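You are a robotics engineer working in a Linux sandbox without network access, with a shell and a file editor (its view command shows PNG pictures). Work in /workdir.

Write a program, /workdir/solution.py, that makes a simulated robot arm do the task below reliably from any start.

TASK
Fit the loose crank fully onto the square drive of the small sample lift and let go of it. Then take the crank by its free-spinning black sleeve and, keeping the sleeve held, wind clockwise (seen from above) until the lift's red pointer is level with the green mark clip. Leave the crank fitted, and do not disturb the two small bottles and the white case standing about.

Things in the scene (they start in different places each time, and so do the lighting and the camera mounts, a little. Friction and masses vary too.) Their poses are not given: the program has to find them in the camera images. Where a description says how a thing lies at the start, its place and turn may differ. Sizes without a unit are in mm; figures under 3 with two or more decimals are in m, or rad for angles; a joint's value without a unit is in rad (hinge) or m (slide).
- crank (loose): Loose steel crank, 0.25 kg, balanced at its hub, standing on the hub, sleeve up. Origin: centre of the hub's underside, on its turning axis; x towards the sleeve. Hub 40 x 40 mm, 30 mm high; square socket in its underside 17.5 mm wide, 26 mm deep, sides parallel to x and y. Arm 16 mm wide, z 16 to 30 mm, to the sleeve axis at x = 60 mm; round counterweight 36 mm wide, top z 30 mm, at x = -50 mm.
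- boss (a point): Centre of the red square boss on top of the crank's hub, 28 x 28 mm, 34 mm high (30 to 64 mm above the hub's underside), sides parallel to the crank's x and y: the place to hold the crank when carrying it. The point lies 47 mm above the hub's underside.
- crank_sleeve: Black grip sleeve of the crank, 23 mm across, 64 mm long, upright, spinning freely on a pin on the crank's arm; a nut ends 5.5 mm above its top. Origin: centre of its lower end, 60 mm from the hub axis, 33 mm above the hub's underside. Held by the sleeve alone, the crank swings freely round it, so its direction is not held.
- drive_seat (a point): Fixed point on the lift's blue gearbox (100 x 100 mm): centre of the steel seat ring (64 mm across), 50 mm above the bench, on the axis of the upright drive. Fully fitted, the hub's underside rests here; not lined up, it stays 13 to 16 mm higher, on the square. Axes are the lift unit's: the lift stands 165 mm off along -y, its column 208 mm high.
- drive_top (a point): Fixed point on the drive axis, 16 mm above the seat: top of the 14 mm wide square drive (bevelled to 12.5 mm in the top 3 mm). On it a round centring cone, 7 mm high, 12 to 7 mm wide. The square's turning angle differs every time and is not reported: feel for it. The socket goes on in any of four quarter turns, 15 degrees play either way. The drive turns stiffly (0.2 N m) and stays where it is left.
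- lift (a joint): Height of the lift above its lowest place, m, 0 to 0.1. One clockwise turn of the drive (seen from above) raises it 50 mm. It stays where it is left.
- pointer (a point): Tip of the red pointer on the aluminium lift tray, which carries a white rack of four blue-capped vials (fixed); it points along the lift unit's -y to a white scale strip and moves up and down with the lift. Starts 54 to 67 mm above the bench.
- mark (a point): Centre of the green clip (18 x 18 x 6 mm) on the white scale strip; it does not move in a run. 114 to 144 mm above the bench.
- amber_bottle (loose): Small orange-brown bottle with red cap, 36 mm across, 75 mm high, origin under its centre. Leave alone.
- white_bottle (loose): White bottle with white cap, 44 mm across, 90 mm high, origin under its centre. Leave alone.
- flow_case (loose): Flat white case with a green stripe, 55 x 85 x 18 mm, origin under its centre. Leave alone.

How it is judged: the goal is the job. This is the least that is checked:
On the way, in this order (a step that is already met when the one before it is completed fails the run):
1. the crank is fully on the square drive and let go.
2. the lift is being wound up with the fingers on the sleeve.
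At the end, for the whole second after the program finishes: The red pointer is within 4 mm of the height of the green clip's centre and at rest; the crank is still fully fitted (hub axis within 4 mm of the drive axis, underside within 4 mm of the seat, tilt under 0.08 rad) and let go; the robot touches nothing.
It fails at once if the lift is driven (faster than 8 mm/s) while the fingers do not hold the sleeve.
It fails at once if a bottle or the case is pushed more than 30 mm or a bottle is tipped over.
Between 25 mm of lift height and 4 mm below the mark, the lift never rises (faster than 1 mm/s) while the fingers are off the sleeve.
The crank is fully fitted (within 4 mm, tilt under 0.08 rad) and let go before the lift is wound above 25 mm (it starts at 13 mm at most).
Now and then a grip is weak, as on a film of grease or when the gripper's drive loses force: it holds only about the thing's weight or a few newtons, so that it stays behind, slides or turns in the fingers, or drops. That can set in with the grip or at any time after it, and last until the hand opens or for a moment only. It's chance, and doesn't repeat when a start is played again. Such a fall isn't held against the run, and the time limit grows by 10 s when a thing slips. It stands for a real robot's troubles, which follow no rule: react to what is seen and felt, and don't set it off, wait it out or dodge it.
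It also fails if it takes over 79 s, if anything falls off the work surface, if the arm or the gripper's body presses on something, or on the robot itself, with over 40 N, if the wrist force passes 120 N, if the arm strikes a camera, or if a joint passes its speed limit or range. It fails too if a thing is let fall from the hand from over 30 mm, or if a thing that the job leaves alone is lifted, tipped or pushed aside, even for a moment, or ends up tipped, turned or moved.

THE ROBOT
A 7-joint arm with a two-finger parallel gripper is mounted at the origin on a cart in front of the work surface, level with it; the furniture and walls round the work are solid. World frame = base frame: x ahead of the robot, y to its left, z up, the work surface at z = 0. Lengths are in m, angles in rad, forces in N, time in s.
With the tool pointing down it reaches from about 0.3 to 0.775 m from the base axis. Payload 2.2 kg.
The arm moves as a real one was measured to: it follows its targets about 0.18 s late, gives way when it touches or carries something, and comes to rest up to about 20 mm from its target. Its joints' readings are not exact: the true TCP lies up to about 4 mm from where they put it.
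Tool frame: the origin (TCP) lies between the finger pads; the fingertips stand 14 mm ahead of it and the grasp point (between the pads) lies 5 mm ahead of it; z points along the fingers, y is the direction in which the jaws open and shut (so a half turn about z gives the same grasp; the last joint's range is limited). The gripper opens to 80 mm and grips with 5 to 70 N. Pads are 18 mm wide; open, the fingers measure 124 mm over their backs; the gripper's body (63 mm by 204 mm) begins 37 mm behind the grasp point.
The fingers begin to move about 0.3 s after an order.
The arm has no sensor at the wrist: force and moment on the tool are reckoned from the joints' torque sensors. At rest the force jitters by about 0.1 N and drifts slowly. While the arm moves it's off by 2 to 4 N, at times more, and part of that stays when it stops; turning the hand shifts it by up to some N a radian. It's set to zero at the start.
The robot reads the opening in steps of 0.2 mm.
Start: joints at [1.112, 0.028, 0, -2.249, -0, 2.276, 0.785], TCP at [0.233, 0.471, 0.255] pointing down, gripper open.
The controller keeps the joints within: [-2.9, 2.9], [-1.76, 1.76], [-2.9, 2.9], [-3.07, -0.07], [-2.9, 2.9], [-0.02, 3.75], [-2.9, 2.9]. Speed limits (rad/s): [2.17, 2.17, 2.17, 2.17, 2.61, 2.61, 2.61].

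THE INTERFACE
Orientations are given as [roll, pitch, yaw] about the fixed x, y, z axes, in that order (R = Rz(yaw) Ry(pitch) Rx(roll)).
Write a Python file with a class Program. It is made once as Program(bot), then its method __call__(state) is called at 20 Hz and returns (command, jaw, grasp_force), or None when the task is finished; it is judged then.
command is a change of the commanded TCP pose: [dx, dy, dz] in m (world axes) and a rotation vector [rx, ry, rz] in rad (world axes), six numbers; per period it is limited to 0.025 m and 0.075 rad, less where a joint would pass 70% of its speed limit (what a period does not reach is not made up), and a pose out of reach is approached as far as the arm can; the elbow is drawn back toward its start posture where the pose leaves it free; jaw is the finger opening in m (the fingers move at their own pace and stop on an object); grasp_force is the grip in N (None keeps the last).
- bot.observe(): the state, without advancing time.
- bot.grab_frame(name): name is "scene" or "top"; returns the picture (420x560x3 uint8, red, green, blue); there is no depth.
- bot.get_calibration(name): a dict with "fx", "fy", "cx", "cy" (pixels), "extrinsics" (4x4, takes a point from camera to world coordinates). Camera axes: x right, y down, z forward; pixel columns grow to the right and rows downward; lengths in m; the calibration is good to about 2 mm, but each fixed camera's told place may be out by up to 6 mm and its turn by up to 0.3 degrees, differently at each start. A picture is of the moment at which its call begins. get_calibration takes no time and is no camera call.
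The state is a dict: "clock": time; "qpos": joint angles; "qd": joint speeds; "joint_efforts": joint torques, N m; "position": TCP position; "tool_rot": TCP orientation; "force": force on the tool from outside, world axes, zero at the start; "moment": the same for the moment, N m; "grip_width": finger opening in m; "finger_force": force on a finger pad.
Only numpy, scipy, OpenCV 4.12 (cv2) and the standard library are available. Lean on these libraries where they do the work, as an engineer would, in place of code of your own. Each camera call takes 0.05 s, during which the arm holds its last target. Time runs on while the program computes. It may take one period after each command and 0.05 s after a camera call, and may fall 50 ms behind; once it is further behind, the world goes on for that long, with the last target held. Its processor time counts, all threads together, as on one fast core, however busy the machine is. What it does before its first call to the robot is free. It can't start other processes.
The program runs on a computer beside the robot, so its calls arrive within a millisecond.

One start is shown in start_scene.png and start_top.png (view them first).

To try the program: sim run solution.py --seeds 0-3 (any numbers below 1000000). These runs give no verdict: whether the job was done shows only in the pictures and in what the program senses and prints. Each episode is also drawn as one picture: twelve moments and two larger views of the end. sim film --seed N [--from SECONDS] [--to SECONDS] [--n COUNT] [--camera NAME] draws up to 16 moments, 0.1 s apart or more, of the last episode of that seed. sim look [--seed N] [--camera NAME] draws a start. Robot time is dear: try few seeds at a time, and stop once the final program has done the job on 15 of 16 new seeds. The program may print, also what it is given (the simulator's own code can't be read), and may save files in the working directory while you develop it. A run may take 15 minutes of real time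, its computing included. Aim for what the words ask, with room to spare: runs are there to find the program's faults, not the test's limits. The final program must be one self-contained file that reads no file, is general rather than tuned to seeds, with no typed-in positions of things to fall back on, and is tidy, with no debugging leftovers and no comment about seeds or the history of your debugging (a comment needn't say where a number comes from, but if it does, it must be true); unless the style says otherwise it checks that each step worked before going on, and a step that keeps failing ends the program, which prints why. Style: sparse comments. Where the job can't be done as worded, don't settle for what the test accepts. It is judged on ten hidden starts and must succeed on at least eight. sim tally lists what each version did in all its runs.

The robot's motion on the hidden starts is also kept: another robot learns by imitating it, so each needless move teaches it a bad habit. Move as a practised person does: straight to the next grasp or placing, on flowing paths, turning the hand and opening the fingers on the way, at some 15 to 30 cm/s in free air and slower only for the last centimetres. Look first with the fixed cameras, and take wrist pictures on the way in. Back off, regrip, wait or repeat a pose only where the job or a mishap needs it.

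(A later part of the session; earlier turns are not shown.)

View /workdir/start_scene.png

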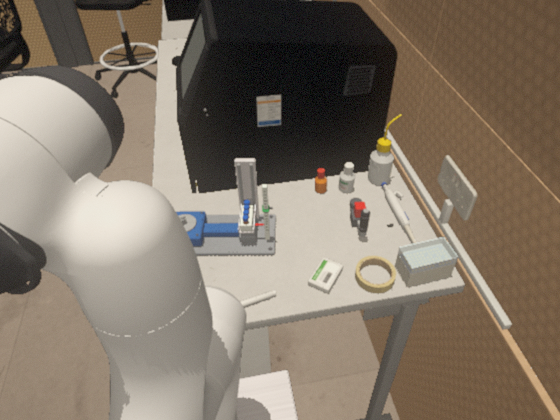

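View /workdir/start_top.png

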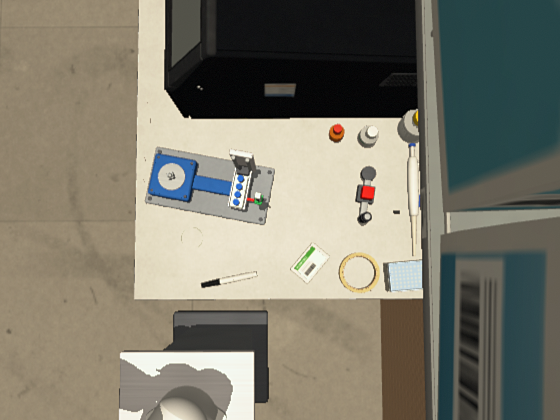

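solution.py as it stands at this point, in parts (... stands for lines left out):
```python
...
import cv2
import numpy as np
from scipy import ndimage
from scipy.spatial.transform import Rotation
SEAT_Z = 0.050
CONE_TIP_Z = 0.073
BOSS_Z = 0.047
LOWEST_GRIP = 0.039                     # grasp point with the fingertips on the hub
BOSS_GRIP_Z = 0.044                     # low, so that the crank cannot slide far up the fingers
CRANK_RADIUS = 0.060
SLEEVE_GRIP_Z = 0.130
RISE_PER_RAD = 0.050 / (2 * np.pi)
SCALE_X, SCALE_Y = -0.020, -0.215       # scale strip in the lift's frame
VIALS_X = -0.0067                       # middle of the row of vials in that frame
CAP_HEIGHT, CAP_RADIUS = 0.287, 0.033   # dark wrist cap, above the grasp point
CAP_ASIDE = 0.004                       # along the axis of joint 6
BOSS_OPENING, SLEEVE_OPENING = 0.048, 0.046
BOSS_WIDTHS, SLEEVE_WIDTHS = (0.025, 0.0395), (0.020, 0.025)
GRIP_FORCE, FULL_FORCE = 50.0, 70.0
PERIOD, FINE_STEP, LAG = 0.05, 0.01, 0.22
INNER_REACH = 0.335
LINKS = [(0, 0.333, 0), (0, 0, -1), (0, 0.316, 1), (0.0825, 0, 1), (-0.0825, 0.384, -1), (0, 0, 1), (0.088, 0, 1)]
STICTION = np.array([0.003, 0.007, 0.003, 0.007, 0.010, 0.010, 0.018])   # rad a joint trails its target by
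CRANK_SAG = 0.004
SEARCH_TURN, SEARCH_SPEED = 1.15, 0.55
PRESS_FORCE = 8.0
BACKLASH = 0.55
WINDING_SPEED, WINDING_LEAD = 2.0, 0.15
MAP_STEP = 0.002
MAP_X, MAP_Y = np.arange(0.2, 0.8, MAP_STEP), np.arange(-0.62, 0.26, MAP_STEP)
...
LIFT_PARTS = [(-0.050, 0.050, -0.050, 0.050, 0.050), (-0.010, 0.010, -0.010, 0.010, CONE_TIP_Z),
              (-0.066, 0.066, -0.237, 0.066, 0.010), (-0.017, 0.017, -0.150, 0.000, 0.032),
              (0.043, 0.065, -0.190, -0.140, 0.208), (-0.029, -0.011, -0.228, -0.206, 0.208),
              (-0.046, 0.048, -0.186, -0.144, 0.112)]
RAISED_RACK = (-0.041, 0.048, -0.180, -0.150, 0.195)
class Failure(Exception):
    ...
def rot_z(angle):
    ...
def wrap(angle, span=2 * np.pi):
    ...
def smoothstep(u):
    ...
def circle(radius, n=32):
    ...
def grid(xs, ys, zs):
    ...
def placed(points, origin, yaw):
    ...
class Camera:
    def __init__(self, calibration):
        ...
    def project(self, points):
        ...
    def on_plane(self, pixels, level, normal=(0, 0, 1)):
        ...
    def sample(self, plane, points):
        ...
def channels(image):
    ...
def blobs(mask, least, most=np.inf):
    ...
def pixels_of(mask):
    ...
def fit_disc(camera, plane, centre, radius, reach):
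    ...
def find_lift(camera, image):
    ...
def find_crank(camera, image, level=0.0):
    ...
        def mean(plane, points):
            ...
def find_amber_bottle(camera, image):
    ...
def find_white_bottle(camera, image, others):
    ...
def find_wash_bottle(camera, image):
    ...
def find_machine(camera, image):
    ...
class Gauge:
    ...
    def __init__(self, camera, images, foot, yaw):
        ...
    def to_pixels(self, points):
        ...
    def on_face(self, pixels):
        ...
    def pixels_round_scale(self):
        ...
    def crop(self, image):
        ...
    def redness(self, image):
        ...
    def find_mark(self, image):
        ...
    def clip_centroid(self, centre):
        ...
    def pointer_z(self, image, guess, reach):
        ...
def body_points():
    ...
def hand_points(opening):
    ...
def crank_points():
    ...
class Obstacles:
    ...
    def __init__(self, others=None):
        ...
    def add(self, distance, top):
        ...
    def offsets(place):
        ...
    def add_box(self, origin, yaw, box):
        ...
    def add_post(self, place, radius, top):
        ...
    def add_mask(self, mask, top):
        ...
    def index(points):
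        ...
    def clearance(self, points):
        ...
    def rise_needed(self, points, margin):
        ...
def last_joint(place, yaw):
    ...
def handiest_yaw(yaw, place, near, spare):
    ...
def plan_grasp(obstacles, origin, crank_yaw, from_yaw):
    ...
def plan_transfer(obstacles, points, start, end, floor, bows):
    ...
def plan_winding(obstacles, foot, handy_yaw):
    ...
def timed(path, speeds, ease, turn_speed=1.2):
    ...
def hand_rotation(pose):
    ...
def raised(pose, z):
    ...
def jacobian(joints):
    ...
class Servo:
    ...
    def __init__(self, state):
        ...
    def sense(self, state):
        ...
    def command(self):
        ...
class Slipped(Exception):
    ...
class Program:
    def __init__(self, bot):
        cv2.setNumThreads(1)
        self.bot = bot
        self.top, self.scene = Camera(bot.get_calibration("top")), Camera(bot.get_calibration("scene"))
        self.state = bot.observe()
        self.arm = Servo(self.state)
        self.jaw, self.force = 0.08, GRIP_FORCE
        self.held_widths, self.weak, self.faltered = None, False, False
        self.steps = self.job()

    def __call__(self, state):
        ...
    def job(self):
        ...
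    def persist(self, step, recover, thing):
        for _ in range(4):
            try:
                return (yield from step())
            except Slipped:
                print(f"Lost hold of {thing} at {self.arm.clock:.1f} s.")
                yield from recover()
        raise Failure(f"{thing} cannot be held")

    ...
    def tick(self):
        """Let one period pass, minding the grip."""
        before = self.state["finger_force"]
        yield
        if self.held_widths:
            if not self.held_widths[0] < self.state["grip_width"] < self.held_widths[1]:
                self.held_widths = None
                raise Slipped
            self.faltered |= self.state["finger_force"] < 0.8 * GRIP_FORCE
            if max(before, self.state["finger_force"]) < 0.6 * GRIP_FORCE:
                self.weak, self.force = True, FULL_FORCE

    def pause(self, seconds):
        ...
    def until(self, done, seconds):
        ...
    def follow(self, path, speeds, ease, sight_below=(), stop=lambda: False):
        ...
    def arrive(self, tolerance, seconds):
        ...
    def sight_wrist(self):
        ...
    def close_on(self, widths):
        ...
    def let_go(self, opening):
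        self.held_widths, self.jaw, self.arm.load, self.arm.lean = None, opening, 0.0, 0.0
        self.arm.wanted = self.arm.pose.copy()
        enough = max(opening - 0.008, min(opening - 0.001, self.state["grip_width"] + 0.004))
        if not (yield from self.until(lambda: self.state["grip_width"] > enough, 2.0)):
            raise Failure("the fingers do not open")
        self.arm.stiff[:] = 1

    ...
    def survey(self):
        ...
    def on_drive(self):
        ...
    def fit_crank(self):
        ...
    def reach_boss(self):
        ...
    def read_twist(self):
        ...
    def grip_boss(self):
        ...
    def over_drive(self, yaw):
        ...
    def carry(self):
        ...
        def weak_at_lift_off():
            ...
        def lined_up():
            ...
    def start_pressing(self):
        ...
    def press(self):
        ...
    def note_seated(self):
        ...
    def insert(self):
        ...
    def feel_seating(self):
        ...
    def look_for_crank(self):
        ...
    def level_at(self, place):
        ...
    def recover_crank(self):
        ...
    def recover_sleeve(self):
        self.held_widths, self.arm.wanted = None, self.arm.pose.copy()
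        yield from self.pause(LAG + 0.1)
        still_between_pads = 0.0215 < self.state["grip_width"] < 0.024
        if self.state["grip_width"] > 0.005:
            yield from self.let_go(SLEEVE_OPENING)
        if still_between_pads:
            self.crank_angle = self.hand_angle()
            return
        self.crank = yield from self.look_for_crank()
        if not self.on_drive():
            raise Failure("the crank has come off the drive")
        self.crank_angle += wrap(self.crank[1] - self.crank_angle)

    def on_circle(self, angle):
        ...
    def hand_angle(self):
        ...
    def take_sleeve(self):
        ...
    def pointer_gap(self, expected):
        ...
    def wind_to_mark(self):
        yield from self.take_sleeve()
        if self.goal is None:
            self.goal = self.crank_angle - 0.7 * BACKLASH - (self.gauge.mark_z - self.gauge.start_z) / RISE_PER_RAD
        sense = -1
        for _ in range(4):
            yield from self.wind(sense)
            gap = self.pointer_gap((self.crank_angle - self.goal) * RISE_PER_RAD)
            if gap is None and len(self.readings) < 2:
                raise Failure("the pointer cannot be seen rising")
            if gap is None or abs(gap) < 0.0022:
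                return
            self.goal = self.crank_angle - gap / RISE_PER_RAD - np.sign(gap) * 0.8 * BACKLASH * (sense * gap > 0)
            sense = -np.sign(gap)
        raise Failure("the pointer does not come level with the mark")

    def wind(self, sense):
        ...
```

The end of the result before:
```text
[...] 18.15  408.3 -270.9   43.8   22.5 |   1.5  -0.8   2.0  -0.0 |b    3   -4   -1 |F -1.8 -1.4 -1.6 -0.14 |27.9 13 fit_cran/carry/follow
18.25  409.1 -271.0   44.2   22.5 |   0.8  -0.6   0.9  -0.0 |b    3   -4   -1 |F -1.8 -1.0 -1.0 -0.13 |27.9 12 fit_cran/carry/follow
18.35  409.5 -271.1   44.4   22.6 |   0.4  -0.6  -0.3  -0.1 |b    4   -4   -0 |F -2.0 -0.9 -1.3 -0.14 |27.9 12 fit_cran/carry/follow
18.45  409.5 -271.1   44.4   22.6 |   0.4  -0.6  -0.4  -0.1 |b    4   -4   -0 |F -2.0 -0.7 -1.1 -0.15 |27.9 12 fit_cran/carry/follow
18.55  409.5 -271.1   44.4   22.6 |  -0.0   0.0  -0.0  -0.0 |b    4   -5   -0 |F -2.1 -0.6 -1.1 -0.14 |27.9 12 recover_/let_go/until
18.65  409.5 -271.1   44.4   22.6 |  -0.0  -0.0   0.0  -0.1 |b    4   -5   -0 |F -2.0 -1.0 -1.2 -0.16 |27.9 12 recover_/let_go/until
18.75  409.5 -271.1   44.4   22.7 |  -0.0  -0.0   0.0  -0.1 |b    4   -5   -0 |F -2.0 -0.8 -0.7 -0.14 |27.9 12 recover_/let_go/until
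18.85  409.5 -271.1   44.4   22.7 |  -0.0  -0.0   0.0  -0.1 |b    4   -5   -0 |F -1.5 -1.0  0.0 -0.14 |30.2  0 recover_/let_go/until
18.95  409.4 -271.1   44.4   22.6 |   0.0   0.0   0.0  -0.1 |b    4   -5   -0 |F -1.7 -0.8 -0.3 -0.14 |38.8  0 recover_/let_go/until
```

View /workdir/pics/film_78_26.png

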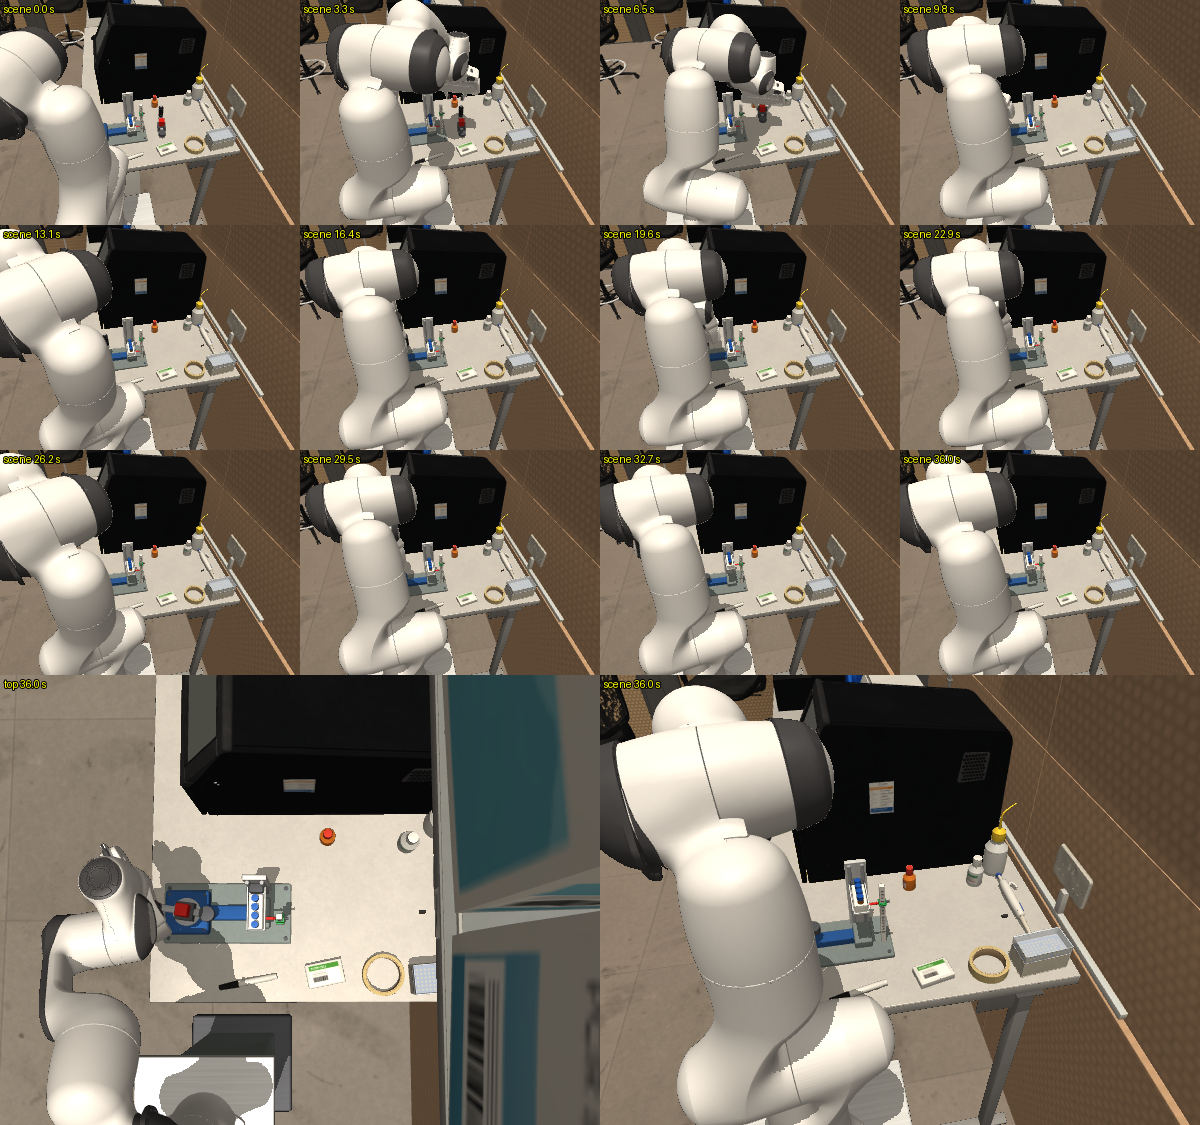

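```bash
cd /workdir; python3 - <<'E'
s=open('part2.py').read()
def rep(a,b):
    global s
    assert s.count(a)==1,a
    s=s.replace(a,b)
rep("""        self.arm.wanted = self.arm.pose.copy()
        enough""","""        if np.linalg.norm(self.arm.velocity[:3]) < 0.03:
            self.arm.wanted = self.arm.pose.copy()
        enough""")
rep("for _ in range(4):\n            try:","for _ in range(6):\n            try:")
rep("""        self.held_widths, self.arm.wanted = None, self.arm.pose.copy()
        yield from self.pause(LAG + 0.1)
""","""        self.held_widths = None
        yield from self.pause(LAG)
        yield from self.until(lambda: np.linalg.norm(self.arm.velocity[:2]) < 0.01, 0.6)
""")
rep("""            if gap is None or abs(gap) < 0.0022:
                return
""","""            if gap is None:
                gap = (self.crank_angle - self.goal) * RISE_PER_RAD
            if abs(gap) < 0.0022:
                print(f"The pointer reads {-1000 * gap:+.1f} mm from the mark.")
                return
""")
rep("""        self.held_widths, self.weak, self.faltered = None, False, False
""","""        self.held_widths = None         # the openings that mean the thing is still held
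        self.weak = self.faltered = False
""")
open('part2.py','w').write(s)
E
cat part1.py part2.py > solution.py; python3 -m pyflakes solution.py; for c in $(grep -oE '^[A-Z_, ]+ =' solution.py | tr -d '=,'); do n=$(grep -cw $c solution.py); [ $n -lt 2 ] && echo unused $c; done; sed -n '/^class Program/,$p' solution.py
```

```text
solution.py:857:9: local variable 'arm' is assigned to but never used
class Program:
    def __init__(self, bot):
        cv2.setNumThreads(1)
        self.bot = bot
        self.top, self.scene = Camera(bot.get_calibration("top")), Camera(bot.get_calibration("scene"))
        self.state = bot.observe()
        self.arm = Servo(self.state)
        self.jaw, self.force = 0.08, GRIP_FORCE
        self.held_widths = None         # the openings that mean the thing is still held
        self.weak = self.faltered = False
        self.steps = self.job()

    def __call__(self, state):
        self.state = state
        self.arm.sense(state)
        try:
            next(self.steps)
        except StopIteration:
            return None
        except Failure as failure:
            print("Stopped:", failure)
            return None
        return self.arm.command(), self.jaw, self.force

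    def job(self):
        self.survey()
        yield
        yield from self.persist(self.fit_crank, self.recover_crank, "the crank")
        yield from self.let_go(BOSS_OPENING)
        yield from self.persist(self.wind_to_mark, self.recover_sleeve, "the sleeve")
        yield from self.let_go(SLEEVE_OPENING)
        yield from self.follow([raised(self.arm.wanted, SLEEVE_GRIP_Z + 0.06)], 0.18, 0.4)
        yield from self.pause(LAG)

    def persist(self, step, recover, thing):
        for _ in range(6):
            try:
                return (yield from step())
            except Slipped:
                print(f"Lost hold of {thing} at {self.arm.clock:.1f} s.")
                yield from recover()
        raise Failure(f"{thing} cannot be held")

    # ------------------------------------------------------------ small moves

    def tick(self):
        """Let one period pass, minding the grip."""
        before = self.state["finger_force"]
        yield
        if self.held_widths:
            if not self.held_widths[0] < self.state["grip_width"] < self.held_widths[1]:
                self.held_widths = None
                raise Slipped
            self.faltered |= self.state["finger_force"] < 0.8 * GRIP_FORCE
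            if max(before, self.state["finger_force"]) < 0.6 * GRIP_FORCE:
                self.weak, self.force = True, FULL_FORCE

    def pause(self, seconds):
        end = self.arm.clock + seconds
        while self.arm.clock < end - 1e-6:
            yield from self.tick()

    def until(self, done, seconds):
        end = self.arm.clock + seconds
        while not done():
            if self.arm.clock >= end:
                return False
            yield from self.tick()
        return True

    def follow(self, path, speeds, ease, sight_below=(), stop=lambda: False):
        """Move along a path; on its last descent, sight the wrist once at each height of `sight_below`."""
        poses = timed(np.vstack([self.arm.wanted, path]), np.asarray(speeds), ease)
        heights = list(sight_below)
        k = 0
        while k < len(poses) - 1 and not stop():
            k = min(k + int(round(min(self.arm.step, 2 * PERIOD) / FINE_STEP)), len(poses) - 1)
            self.arm.wanted = poses[k].copy()
            distance = np.linalg.norm(self.arm.pose[:2] - poses[-1, :2])
            if heights and self.arm.pose[2] < heights[0] and distance < (0.08 if heights[1:] else 0.02):
                heights.pop(0)
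                self.sight_wrist()
            yield from self.tick()

    def arrive(self, tolerance, seconds):
        return (yield from self.until(lambda: np.all(abs(self.arm.pose - self.arm.wanted)[:3] < tolerance), seconds))

    def sight_wrist(self):
        """Tie the top camera to the arm by the dark cap on the wrist."""
        image = self.bot.grab_frame("top")
        cap = self.arm.place - self.arm.rotation.apply([0, 0, CAP_HEIGHT]) + CAP_ASIDE * jacobian(self.arm.joints)[3:, 5]
        seen, contrast = fit_disc(self.top, np.log(image[..., 1] + np.float32(30)), cap, CAP_RADIUS, 0.018)
        if contrast > 0.25:
            self.arm.seen_shift = seen - cap

    def close_on(self, widths):
        self.jaw, self.force, self.weak, self.faltered = 0.0, GRIP_FORCE, False, False
        yield from self.pause(0.3)
        last = np.inf
        for _ in range(25):
            now = self.state["grip_width"]
            if abs(now - last) < 0.0003 and (self.state["finger_force"] > 2 or now < 0.01):
                break
            last = now
            yield from self.tick()
        if not widths[0] < self.state["grip_width"] < widths[1]:
            raise Slipped
        self.held_widths = widths

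    def let_go(self, opening):
        self.held_widths, self.jaw, self.arm.load, self.arm.lean = None, opening, 0.0, 0.0
        if np.linalg.norm(self.arm.velocity[:3]) < 0.03:
            self.arm.wanted = self.arm.pose.copy()
        enough = max(opening - 0.008, min(opening - 0.001, self.state["grip_width"] + 0.004))
        if not (yield from self.until(lambda: self.state["grip_width"] > enough, 2.0)):
            raise Failure("the fingers do not open")
        self.arm.stiff[:] = 1

    # ------------------------------------------------------------ the job's steps

    def survey(self):
        top_image = self.bot.grab_frame("top")
        scene_images = [self.bot.grab_frame("scene") for _ in range(3)]
        self.foot, self.lift_yaw = find_lift(self.top, top_image)
        crank = find_crank(self.top, top_image)
        if crank is None:
            raise Failure("the crank is not in sight")
        self.gauge = Gauge(self.scene, scene_images, self.foot, self.lift_yaw)
        self.obstacles = things = Obstacles()
        for part in LIFT_PARTS:
            things.add_box(self.foot, self.lift_yaw, part)
        things.add_mask(find_machine(self.top, top_image), 0.6)
        for place in find_wash_bottle(self.scene, scene_images[0]):
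            things.add_post(place, 0.040, 0.208)
        for place in find_amber_bottle(self.top, top_image):
            things.add_post(place, 0.019, 0.055)
            things.add_post(place, 0.011, 0.075)
        known = Obstacles(things)
        known.add_box(*crank, (-0.068, 0.072, -0.02, 0.02, 0.112))
        for place in find_white_bottle(self.top, top_image, known):
            things.add_post(place, 0.023, 0.075)
            things.add_post(place, 0.014, 0.090)
        wound = Obstacles(things)
        wound.add_box(self.foot, self.lift_yaw, RAISED_RACK)
        self.winding_yaw, room = plan_winding(wound, self.foot, crank[1])
        if room < -0.004:
            raise Failure("there is no room for the hand to wind")
        self.crank = crank

    def on_drive(self):
        return self.crank[0][2] > 0.03 and np.linalg.norm(self.crank[0][:2] - self.foot[:2]) < 0.01

    def fit_crank(self):
        yield from self.reach_boss()
        if not self.on_drive():
            yield from self.grip_boss()
            yield from self.carry()
            if (yield from self.insert()):
                return
        for _ in range(3):
            if (yield from self.feel_seating()) or (yield from self.insert()):
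                return
        raise Failure("the crank does not go onto the square")

    def reach_boss(self):
        arm, (origin, yaw) = self.arm, self.crank
        self.left_at, self.off_centre = None, 0.0
        grasp = plan_grasp(self.obstacles, origin, yaw, arm.wanted[3])
        self.in_hand = wrap(yaw - grasp[3])
        above = raised(grasp, origin[2] + 0.135)
        self.jaw = BOSS_OPENING
        if np.all(abs(grasp - arm.pose) < [0.003, 0.003, 0.004, 0.05]):
            return
        path = []
        if np.linalg.norm(grasp[:2] - arm.wanted[:2]) > 0.01:
            path = list(plan_transfer(self.obstacles, hand_points(BOSS_OPENING), arm.wanted, above,
                                      [max(arm.wanted[2], above[2]), above[2]], [(0, 0)])[1:])
        near = raised(grasp, grasp[2] + 0.030 if path else min(arm.wanted[2], grasp[2] + 0.030))
        speeds = [0.29] * (len(path) - 1) + [0.2] * bool(path) + [0.13, 0.07]
        yield from self.follow(path + [near, grasp], speeds, 0.6, [0.3, origin[2] + 0.125] if path else [])
        yield from self.arrive([0.003, 0.003, 0.004], 1.0)
        if np.linalg.norm((arm.pose - grasp)[:3]) > 0.008:
            raise Slipped

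    def read_twist(self):
        """The opening tells how far the boss is twisted between the pads."""
        twist = wrap(self.in_hand, np.pi)
        felt = np.interp(self.state["grip_width"], [0.0281, 0.0293, 0.0320, 0.0338, 0.0362], [0, 0.15, 0.27, 0.40, 0.61])
        self.in_hand += np.clip(twist, -felt, felt) - twist

    def grip_boss(self):
        arm, origin = self.arm, self.crank[0]
        arm.stiff[:3] = 0
        yield from self.close_on(BOSS_WIDTHS)
        self.read_twist()
        self.grip_height = arm.pose[2] - origin[2]
        self.off_centre = (origin - arm.pose[:3]) @ rot_z(arm.pose[3])[:, 0]
        self.left_at = arm.pose.copy()
        arm.stiff[:] = 1
        arm.load = CRANK_SAG

    def over_drive(self, yaw):
        """Where the hand must be for the socket to lie on the drive axis."""
        return self.foot[:2] - self.off_centre * rot_z(yaw)[:2, 0]

    def carry(self):
        arm, height = self.arm, self.grip_height
        start = arm.wanted
        yaw = handiest_yaw(self.winding_yaw[0], self.foot, start[3], 0.8)
        yaw = np.clip(start[3], yaw - 0.3, yaw + 0.8)
        yaw += max(0, last_joint(self.foot, yaw - SEARCH_TURN) - 2.65)
        above = np.array([*self.over_drive(yaw), CONE_TIP_Z + 0.026 + height, yaw])
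        points = np.vstack([hand_points(0.028), crank_points() @ rot_z(self.in_hand).T - [0, 0, height]])
        bows = [(a, b) for a in (0, 0.07, 0.14, 0.21) for b in (0, 0.07, 0.14, 0.21)]
        path = plan_transfer(self.obstacles, points, start, above, [height + 0.045] * 2, bows)[1:]
        path = np.vstack([path, raised(above, CONE_TIP_Z + 0.004 + height)])
        speeds = np.r_[0.15, np.full(len(path) - 6, 0.24), 0.2, 0.17, 0.14, 0.12, 0.035]

        def weak_at_lift_off():
            return self.weak and np.linalg.norm(arm.wanted[:2] - start[:2]) < 0.008

        def lined_up():
            return np.all(abs(arm.pose - above)[:2] < 0.0028) and arm.wanted[2] < CONE_TIP_Z + 0.009 + height

        yield from self.follow(path, speeds, 0.55, [above[2] + 0.06, above[2]], lambda: weak_at_lift_off() or lined_up())
        if weak_at_lift_off():
            yield from self.follow([start], 0.12, 0.3)
            yield from self.until(lambda: arm.pose[2] < self.left_at[2] + 0.005, 0.8)
            raise Slipped
        yield from self.until(lined_up, 1.5)

    def start_pressing(self):
        self.arm.stiff[2] = self.resting = 0
        self.free_force = self.state["force"][2]

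    def press(self):
        """Go down slowly and lean on what is met. True while the hand is stopped."""
        arm = self.arm
        force = self.state["force"][2] - self.free_force
        z = arm.wanted[2] - np.clip(0.00025 * (PRESS_FORCE - force), -0.001, 0.0018)
        if force > 4:
            z = min(z, max(arm.wanted[2], arm.pose[2] - 0.008))
        arm.wanted[2] = max(z, arm.pose[2] - 0.019)
        arm.lean += 0.6 * (max(0, arm.pose[2] - arm.wanted[2] + LAG * arm.velocity[2]) - arm.lean)
        leaning = force > 0.7 * PRESS_FORCE or arm.lean > 0.016
        self.resting = self.resting + 1 if leaning and abs(arm.velocity[2]) < 0.005 else 0
        return self.resting >= 2

    def note_seated(self):
        pose = self.arm.pose
        self.axis = self.foot[:2] + 0.5 * (pose[:2] - self.over_drive(pose[3])).clip(-0.004, 0.004)
        self.crank_angle = pose[3] + self.in_hand
        self.goal = None
        return True

    def insert(self):
        """Press lightly and turn, the other way if it binds, until the socket drops. True if it is surely seated."""
        arm = self.arm
        self.start_pressing()
        first_yaw, deadline = arm.wanted[3], arm.clock + 10
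        ends = [first_yaw - SEARCH_TURN, min(first_yaw + 0.7, last_joint(self.foot, 0) + 2.8), first_yaw - 0.5]
        free_moment, level, idle, stir = None, np.inf, 0.0, 0.0
        while ends and arm.clock < deadline:
            above = arm.pose[2] - SEAT_Z - self.grip_height
            stopped = self.press()
            # After a weak moment the crank may sit lower in the fingers than it did.
            if stopped and above < (0.0125 if self.faltered else 0.0025):
                self.read_twist()
                sure = arm.pose[2] - LOWEST_GRIP < SEAT_Z + 0.004 or (above > -0.003 and not self.faltered)
                return sure and self.note_seated()
            if stopped and free_moment is None:
                free_moment = self.state["moment"][2]
            if above < level - 0.0012:
                level, idle = above, 0.0
            if above < 0.0105 and idle > 1.2:
                break
            if free_moment is not None and above > 0.0025 and arm.velocity[2] > -0.012:
                step = SEARCH_SPEED * PERIOD
                arm.wanted[3] += np.clip(ends[0] - arm.wanted[3], -step, step)
                idle, stir = idle + step, stir + 11 * step
                binds = idle > 0.45 or (idle > 0.15 and self.state["moment"][2] > free_moment + 0.15)
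                if abs(ends[0] - arm.wanted[3]) < 1e-6 or (len(ends) == 3 and above < 0.014 and binds):
                    ends.pop(0)
            # While it rides on top, a widening stir brings the socket over the square.
            radius = min(0.018 * idle, 0.009) if above > 0.013 else 0
            place = self.over_drive(arm.wanted[3]) + radius * rot_z(stir)[:2, 0]
            arm.wanted[:2] += 0.6 * (place - arm.wanted[:2])
            arm.stiff[:2] = above > 0.013
            arm.stiff[3:] = free_moment is None and above > 0.013
            yield from self.tick()
        return False

    def feel_seating(self):
        """Slide the loosened fingers down onto the hub to learn its height; grip anew if it is not seated."""
        arm = self.arm
        yield from self.let_go(0.031 + 0.016 * abs(wrap(self.in_hand, np.pi)))
        yield from self.until(lambda: self.state["grip_width"] < self.jaw + 0.002, 1.0)
        self.start_pressing()
        if not (yield from self.until(lambda: self.press() and self.resting >= 4, 4.0)):
            raise Slipped
        hub = arm.pose[2] - LOWEST_GRIP
        if hub < SEAT_Z + 0.004:
            return self.note_seated()
        arm.wanted[2], arm.stiff[:], arm.lean = arm.pose[2], 1, 0.0
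        yield from self.follow([np.array([*self.over_drive(arm.pose[3]), hub + BOSS_GRIP_Z, arm.pose[3]])], 0.05, 0.2)
        yield from self.close_on(BOSS_WIDTHS)
        self.grip_height, self.left_at = arm.pose[2] - hub, None
        return False

    def look_for_crank(self):
        """Swing the arm aside and find the crank afresh."""
        arm = self.arm
        arm.stiff[:] = 1
        bearing = np.arctan2(arm.pose[1], arm.pose[0])
        for swing in (0.5, 0.85):
            place = 0.47 * rot_z(bearing + swing)[:2, 0]
            lookout = np.array([*place, 0.27, np.clip(arm.wanted[3], *(last_joint(place, 0) + np.array([-2.5, 2.5])))])
            yield from self.follow([raised(arm.wanted, 0.25), lookout], 0.27, 0.5)
            yield from self.pause(LAG)
            image = self.bot.grab_frame("top")
            crank = find_crank(self.top, image, SEAT_Z)
            if crank is None or self.level_at(crank[0]) != SEAT_Z:
                crank = find_crank(self.top, image)
                crank = crank and find_crank(self.top, image, self.level_at(crank[0]))
            if crank is not None:
                return crank
        raise Failure("the crank is not standing upright anywhere in sight")

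    def level_at(self, place):
        x, y, _ = (place - self.foot) @ rot_z(self.lift_yaw)
        return max([top for x0, x1, y0, y1, top in LIFT_PARTS if x0 < x < x1 and y0 < y < y1 and top <= SEAT_Z], default=0.0)

    def recover_crank(self):
        arm, lost_at = self.arm, self.arm.pose.copy()
        yield from self.let_go(BOSS_OPENING)
        if self.left_at is not None and np.all(abs(lost_at - self.left_at)[:3] < [0.012, 0.012, 0.050]):
            # It stayed behind, where the jaws had centred it.
            self.crank = np.r_[self.left_at[:2], self.crank[0][2]], self.left_at[3] + self.in_hand
            return
        self.crank = yield from self.look_for_crank()
        if self.on_drive():
            self.crank = np.r_[self.foot[:2], SEAT_Z + 0.016], self.crank[1]

    def recover_sleeve(self):
        self.held_widths = None
        yield from self.pause(LAG)
        yield from self.until(lambda: np.linalg.norm(self.arm.velocity[:2]) < 0.01, 0.6)
        still_between_pads = 0.0215 < self.state["grip_width"] < 0.024
        if self.state["grip_width"] > 0.005:
            yield from self.let_go(SLEEVE_OPENING)
        if still_between_pads:
            self.crank_angle = self.hand_angle()
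            return
        self.crank = yield from self.look_for_crank()
        if not self.on_drive():
            raise Failure("the crank has come off the drive")
        self.crank_angle += wrap(self.crank[1] - self.crank_angle)

    def on_circle(self, angle):
        mean, sway, phase = self.winding_yaw
        yaw = mean + sway * np.sin(angle + phase)
        return np.array([*(self.axis + CRANK_RADIUS * rot_z(angle)[:2, 0]), SLEEVE_GRIP_Z, yaw])

    def hand_angle(self):
        x, y = self.arm.pose[:2] - self.axis
        return self.crank_angle + wrap(np.arctan2(y, x) - self.crank_angle)

    def take_sleeve(self):
        arm = self.arm
        self.winding_yaw[0] = handiest_yaw(self.winding_yaw[0], self.foot, arm.pose[3], 0.25 + self.winding_yaw[1])
        start, grasp = arm.wanted, self.on_circle(self.crank_angle)
        over = SLEEVE_GRIP_Z + 0.045
        self.jaw = SLEEVE_OPENING
        if np.linalg.norm((grasp - start)[:3]) < 0.015:
            path = []
        elif start[2] < over:
            path = [raised(start, SLEEVE_GRIP_Z + 0.01), raised(start + 0.4 * (grasp - start), over), raised(grasp, over)]
        else:
            path = [raised(grasp, over + 0.02)]
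        near = [raised(grasp, SLEEVE_GRIP_Z + 0.012)] if path else []
        yield from self.follow(path + near + [grasp], [0.17] * len(path) + [0.11] * len(near) + [0.055], 0.45)
        yield from self.arrive([0.0025, 0.0025, 0.004], 0.8)
        arm.stiff[:] = 0
        yield from self.close_on(SLEEVE_WIDTHS)
        arm.stiff[3:] = 1

    def pointer_gap(self, expected):
        """How far the pointer is below the mark, or None if it is not seen."""
        z = self.gauge.pointer_z(self.bot.grab_frame("scene"), self.gauge.mark_z - expected, 0.016)
        return None if z is None else self.gauge.mark_z - z

    def wind_to_mark(self):
        yield from self.take_sleeve()
        if self.goal is None:
            self.goal = self.crank_angle - 0.7 * BACKLASH - (self.gauge.mark_z - self.gauge.start_z) / RISE_PER_RAD
        sense = -1
        for _ in range(4):
            yield from self.wind(sense)
            gap = self.pointer_gap((self.crank_angle - self.goal) * RISE_PER_RAD)
            if gap is None and len(self.readings) < 2:
                raise Failure("the pointer cannot be seen rising")
            if gap is None:
                gap = (self.crank_angle - self.goal) * RISE_PER_RAD
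            if abs(gap) < 0.0022:
                print(f"The pointer reads {-1000 * gap:+.1f} mm from the mark.")
                return
            self.goal = self.crank_angle - gap / RISE_PER_RAD - np.sign(gap) * 0.8 * BACKLASH * (sense * gap > 0)
            sense = -np.sign(gap)
        raise Failure("the pointer does not come level with the mark")

    def wind(self, sense):
        """Lead the sleeve round to the goal angle, which is corrected from pictures on the way."""
        arm = self.arm
        first = angle = self.crank_angle
        speed, looked, ended = 0.0, arm.clock, np.inf
        self.readings = []
        while arm.clock < ended + 0.3:
            self.crank_angle = self.hand_angle()
            if self.weak:
                raise Slipped
            if abs(angle - self.crank_angle) > 1.0:
                raise Failure("the crank is jammed")
            if abs(first - self.crank_angle) > 0.11 / RISE_PER_RAD:
                raise Failure("the lift does not follow the crank")
            left = sense * (self.goal - angle) + WINDING_LEAD
            if left < 0.01:
                ended = min(ended, arm.clock)
            else:
                if abs(first - self.crank_angle) > 1.6 * BACKLASH and arm.clock > looked + 0.6:
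                    looked = arm.clock
                    gap = self.pointer_gap((self.crank_angle - self.goal) * RISE_PER_RAD)
                    if gap is not None:
                        self.readings.append(self.crank_angle - gap / RISE_PER_RAD)
                        self.goal = np.median(self.readings[-5:])
                step = min(arm.step, 2 * PERIOD)
                speed = min(speed + 3 * step, WINDING_SPEED, np.sqrt(4 * left))
                angle += sense * min(speed * step, left)
                arm.wanted = self.on_circle(angle) - [0, 0, 0.002, 0]
            yield from self.tick()
```

```bash
cd /workdir; python3 - <<'E'
s=open('part2.py').read()
s=s.replace("        arm, lost_at = self.arm, self.arm.pose.copy()\n","        lost_at = self.arm.pose.copy()\n")
s=s.replace("""        arm = self.arm
        arm.stiff[:] = 1
        bearing""","""        arm = self.arm
        arm.stiff[:] = 1
        bearing""")
open('part2.py','w').write(s)
E
cat part1.py part2.py > solution.py; python3 -m pyflakes solution.py; sim run solution.py --seeds 100-107
```

```text
seed 100: ran (23.12 s, 0.07 s of it while the program computed)
  peaks (forces smoothed over 0.04 s; joint_speed as a share of its limit): {'wrist_N': 14.47, 'joint_speed': 0.42}
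  printed:
    The pointer reads +0.2 mm from the mark.
seed 101: ran (23.75 s)
  peaks (forces smoothed over 0.04 s; joint_speed as a share of its limit): {'wrist_N': 17.18, 'joint_speed': 0.43}
  printed:
    The pointer reads -0.2 mm from the mark.
seed 102: ran (22.25 s)
  peaks (forces smoothed over 0.04 s; joint_speed as a share of its limit): {'wrist_N': 16.12, 'joint_speed': 0.53}
  printed:
    The pointer reads +0.5 mm from the mark.
seed 103: ran (24.85 s)
  peaks (forces smoothed over 0.04 s; joint_speed as a share of its limit): {'wrist_N': 13.95, 'joint_speed': 0.56}
  printed:
    The pointer reads -0.6 mm from the mark.
seed 104: ran (23.0 s)
  peaks (forces smoothed over 0.04 s; joint_speed as a share of its limit): {'wrist_N': 14.89, 'joint_speed': 0.53}
  printed:
    The pointer reads -1.3 mm from the mark.
seed 105: ran (22.61 s, 0.06 s of it while the program computed)
  peaks (forces smoothed over 0.04 s; joint_speed as a share of its limit): {'wrist_N': 16.72, 'joint_speed': 0.48}
  printed:
    The pointer reads +0.6 mm from the mark.
seed 106: ran (20.79 s, 0.09 s of it while the program computed)
  peaks (forces smoothed over 0.04 s; joint_speed as a share of its limit): {'wrist_N': 19.95, 'joint_speed': 0.46}
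  printed:
    The pointer reads -1.5 mm from the mark.
seed 107: ran (22.11 s, 0.06 s of it while the program computed)
  peaks (forces smoothed over 0.04 s; joint_speed as a share of its limit): {'wrist_N': 17.59, 'joint_speed': 0.41}
  printed:
    The pointer reads +0.1 mm from the mark.
seed 100 drawn, picture: /workdir/pics/film_86_100.png
seed 101 drawn, picture: /workdir/pics/film_86_101.png
seed 102 drawn, picture: /workdir/pics/film_86_102.png
seed 103 drawn, picture: /workdir/pics/film_86_103.png
seed 104 drawn, picture: /workdir/pics/film_86_104.png
seed 105 drawn, picture: /workdir/pics/film_86_105.png
seed 106 drawn, picture: /workdir/pics/film_86_106.png
seed 107 drawn, picture: /workdir/pics/film_86_107.png
8 run
```

```bash
cd /workdir; sim run solution.py --seeds 108-115 | grep -v drawn; sim tally | tail -9; python3 - <<'E'
import cv2,glob,numpy as np
T=[]
for s in range(100,116):
    f=sorted(glob.glob(f'pics/film_*_{s}.png'))[-1]; im=cv2.imread(f)[675:]
    a=cv2.resize(im[130:290,80:340],None,fx=1.25,fy=1.25,interpolation=cv2.INTER_CUBIC)
    b=cv2.resize(im[170:270,820:940],None,fx=2,fy=2,interpolation=cv2.INTER_CUBIC)
    o=np.hstack([a,b]); cv2.putText(o,str(s),(4,18),0,.6,(0,0,255),2); T.append(o)
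T+=[0*T[0]]*2
cv2.imwrite('pics/ends.png',np.vstack([np.hstack(T[i:i+3]) for i in range(0,18,3)]))
E
```

View /workdir/pics/ends.png

```text
seed 108: ran (21.5 s, 0.05 s of it while the program computed)
  peaks (forces smoothed over 0.04 s; joint_speed as a share of its limit): {'wrist_N': 17.19, 'joint_speed': 0.43}
  printed:
    The pointer reads +0.1 mm from the mark.
seed 109: ran (20.2 s)
  peaks (forces smoothed over 0.04 s; joint_speed as a share of its limit): {'wrist_N': 14.2, 'joint_speed': 0.59}
  printed:
    The pointer reads -0.5 mm from the mark.
seed 110: ran (24.1 s, 0.05 s of it while the program computed)
  peaks (forces smoothed over 0.04 s; joint_speed as a share of its limit): {'wrist_N': 15.03, 'joint_speed': 0.43}
  printed:
    The pointer reads -0.1 mm from the mark.
seed 111: ran (20.65 s)
  peaks (forces smoothed over 0.04 s; joint_speed as a share of its limit): {'wrist_N': 16.89, 'joint_speed': 0.41}
  printed:
    The pointer reads -1.1 mm from the mark.
seed 112: ran (21.6 s)
  peaks (forces smoothed over 0.04 s; joint_speed as a share of its limit): {'wrist_N': 17.4, 'joint_speed': 0.5}
  printed:
    The pointer reads +0.2 mm from the mark.
seed 113: ran (23.85 s)
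  peaks (forces smoothed over 0.04 s; joint_speed as a share of its limit): {'wrist_N': 13.1, 'joint_speed': 0.42}
  printed:
    The pointer reads -0.9 mm from the mark.
seed 114: ran (22.75 s)
  peaks (forces smoothed over 0.04 s; joint_speed as a share of its limit): {'wrist_N': 16.81, 'joint_speed': 0.43}
  printed:
    The pointer reads -0.5 mm from the mark.
seed 115: ran (24.35 s)
  peaks (forces smoothed over 0.04 s; joint_speed as a share of its limit): {'wrist_N': 17.11, 'joint_speed': 0.42}
  printed:
    The pointer reads +0.1 mm from the mark.
8 run
version 5, try.py: 4 runs, on seeds 4,20,26,32; peak wrist force 19 N, highest fall 0 mm, largest shift of a thing to be left alone 0 mm
version 6, try.py: 8 runs, on seeds 3,11,14,16,23,25,32,35; peak wrist force 16 N, highest fall 1 mm, largest shift of a thing to be left alone 0 mm
version 7, try.py: 8 runs, on seeds 3,5-9,25,32; peak wrist force 22 N, highest fall 0 mm, largest shift of a thing to be left alone 0 mm
version 8, try.py: 8 runs, on seeds 3,6,8,10,12-13,15,17; peak wrist force 20 N, highest fall 3 mm, largest shift of a thing to be left alone 0 mm
version 9, try.py: 3 runs, on seeds 3,6,10; peak wrist force 16 N, highest fall 0 mm, largest shift of a thing to be left alone 0 mm
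version 10, try.py: 4 runs, on seeds 7,10,25-26; peak wrist force 12 N, highest fall 0 mm, largest shift of a thing to be left alone 0 mm
version 11, try.py: 2 runs, on seeds 2,18; peak wrist force 14 N, highest fall 166 mm, largest shift of a thing to be left alone 2 mm
version 12, try.py: 2 runs, on seeds 21,26; peak wrist force 19 N, highest fall 1 mm, largest shift of a thing to be left alone 0 mm
version 13, solution.py as it stands: 16 runs, on seeds 100-115; peak wrist force 20 N, highest fall 0 mm, largest shift of a thing to be left alone 0 mm
```

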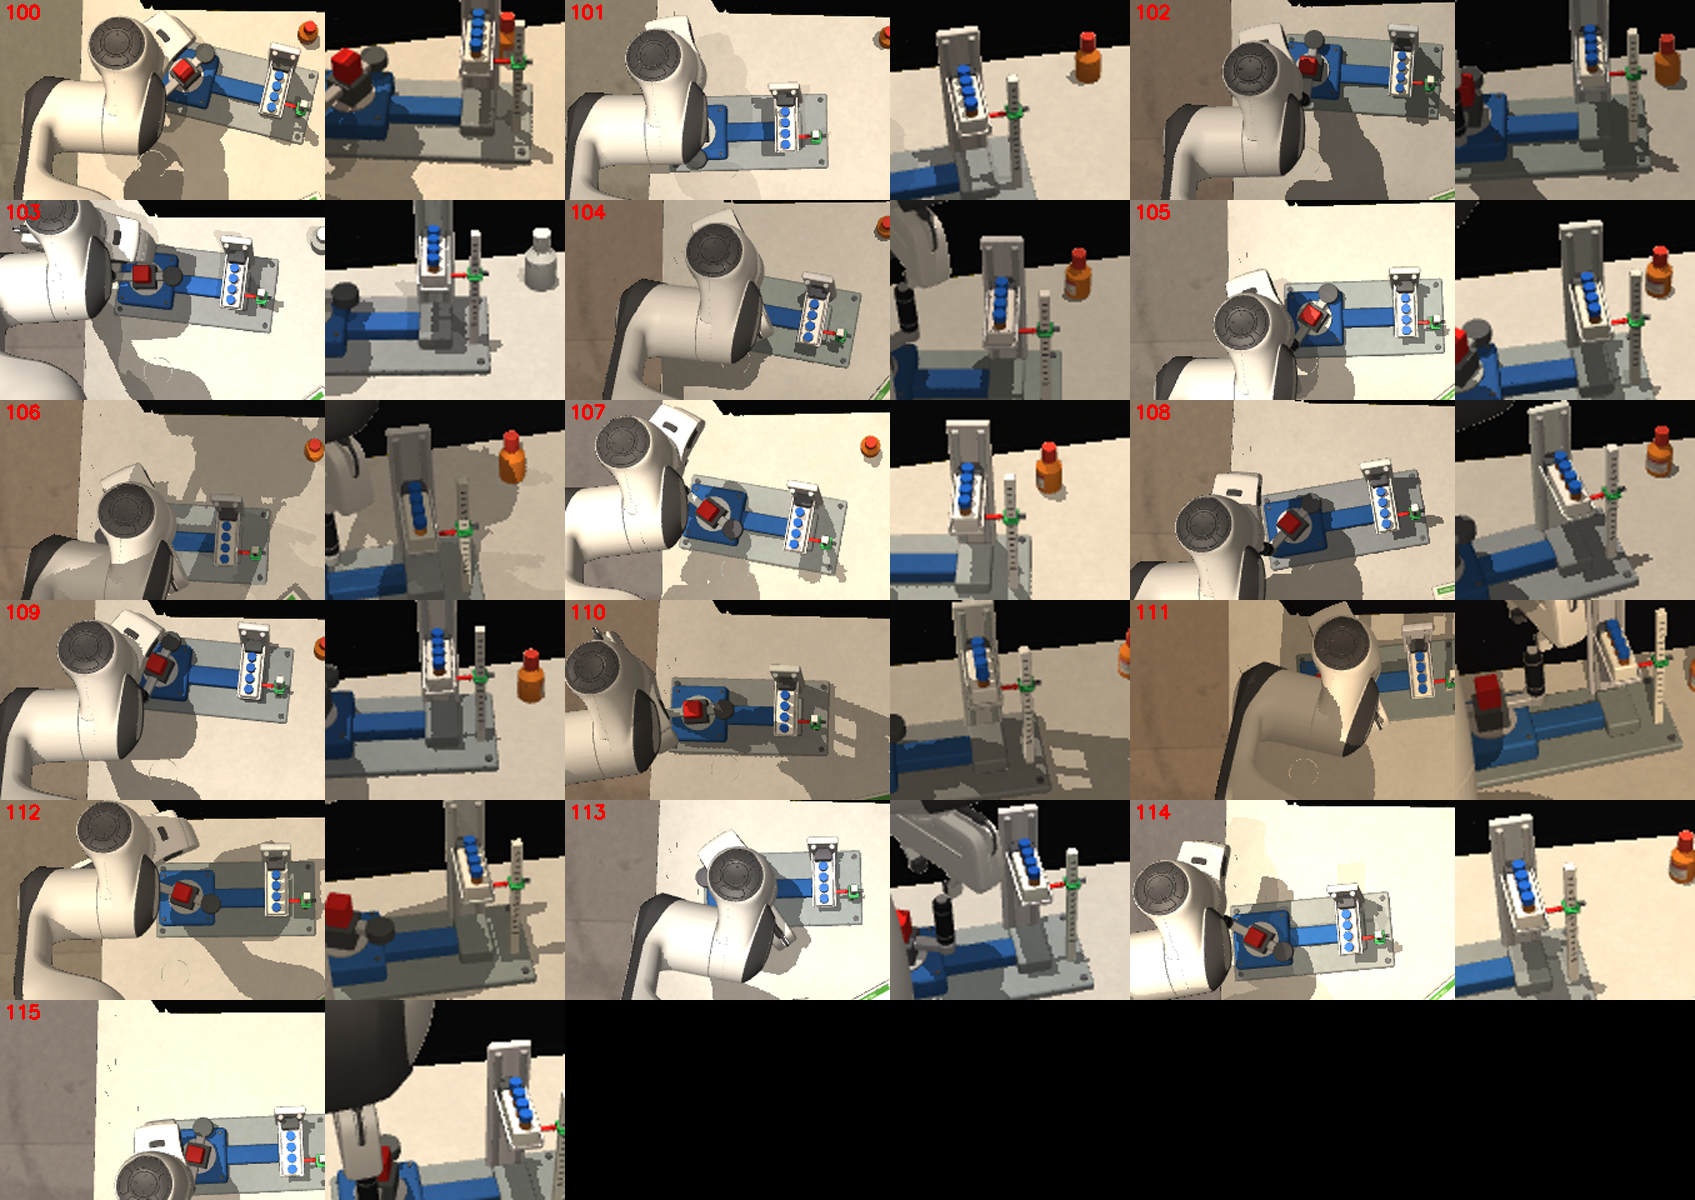

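```bash
cd /workdir; grep -nE "import |open\(|seed|print\(|pickle" solution.py; wc -l solution.py; sim tally | tail -1
```

```text
6:import cv2
7:import numpy as np
8:from scipy import ndimage
9:from scipy.spatial.transform import Rotation
544:            print("Stopped:", failure)
563:                print(f"Lost hold of {thing} at {self.arm.clock:.1f} s.")
928:                print(f"The pointer reads {-1000 * gap:+.1f} mm from the mark.")
962 solution.py
version 13, solution.py as it stands: 16 runs, on seeds 100-115; peak wrist force 20 N, highest fall 0 mm, largest shift of a thing to be left alone 0 mm
```

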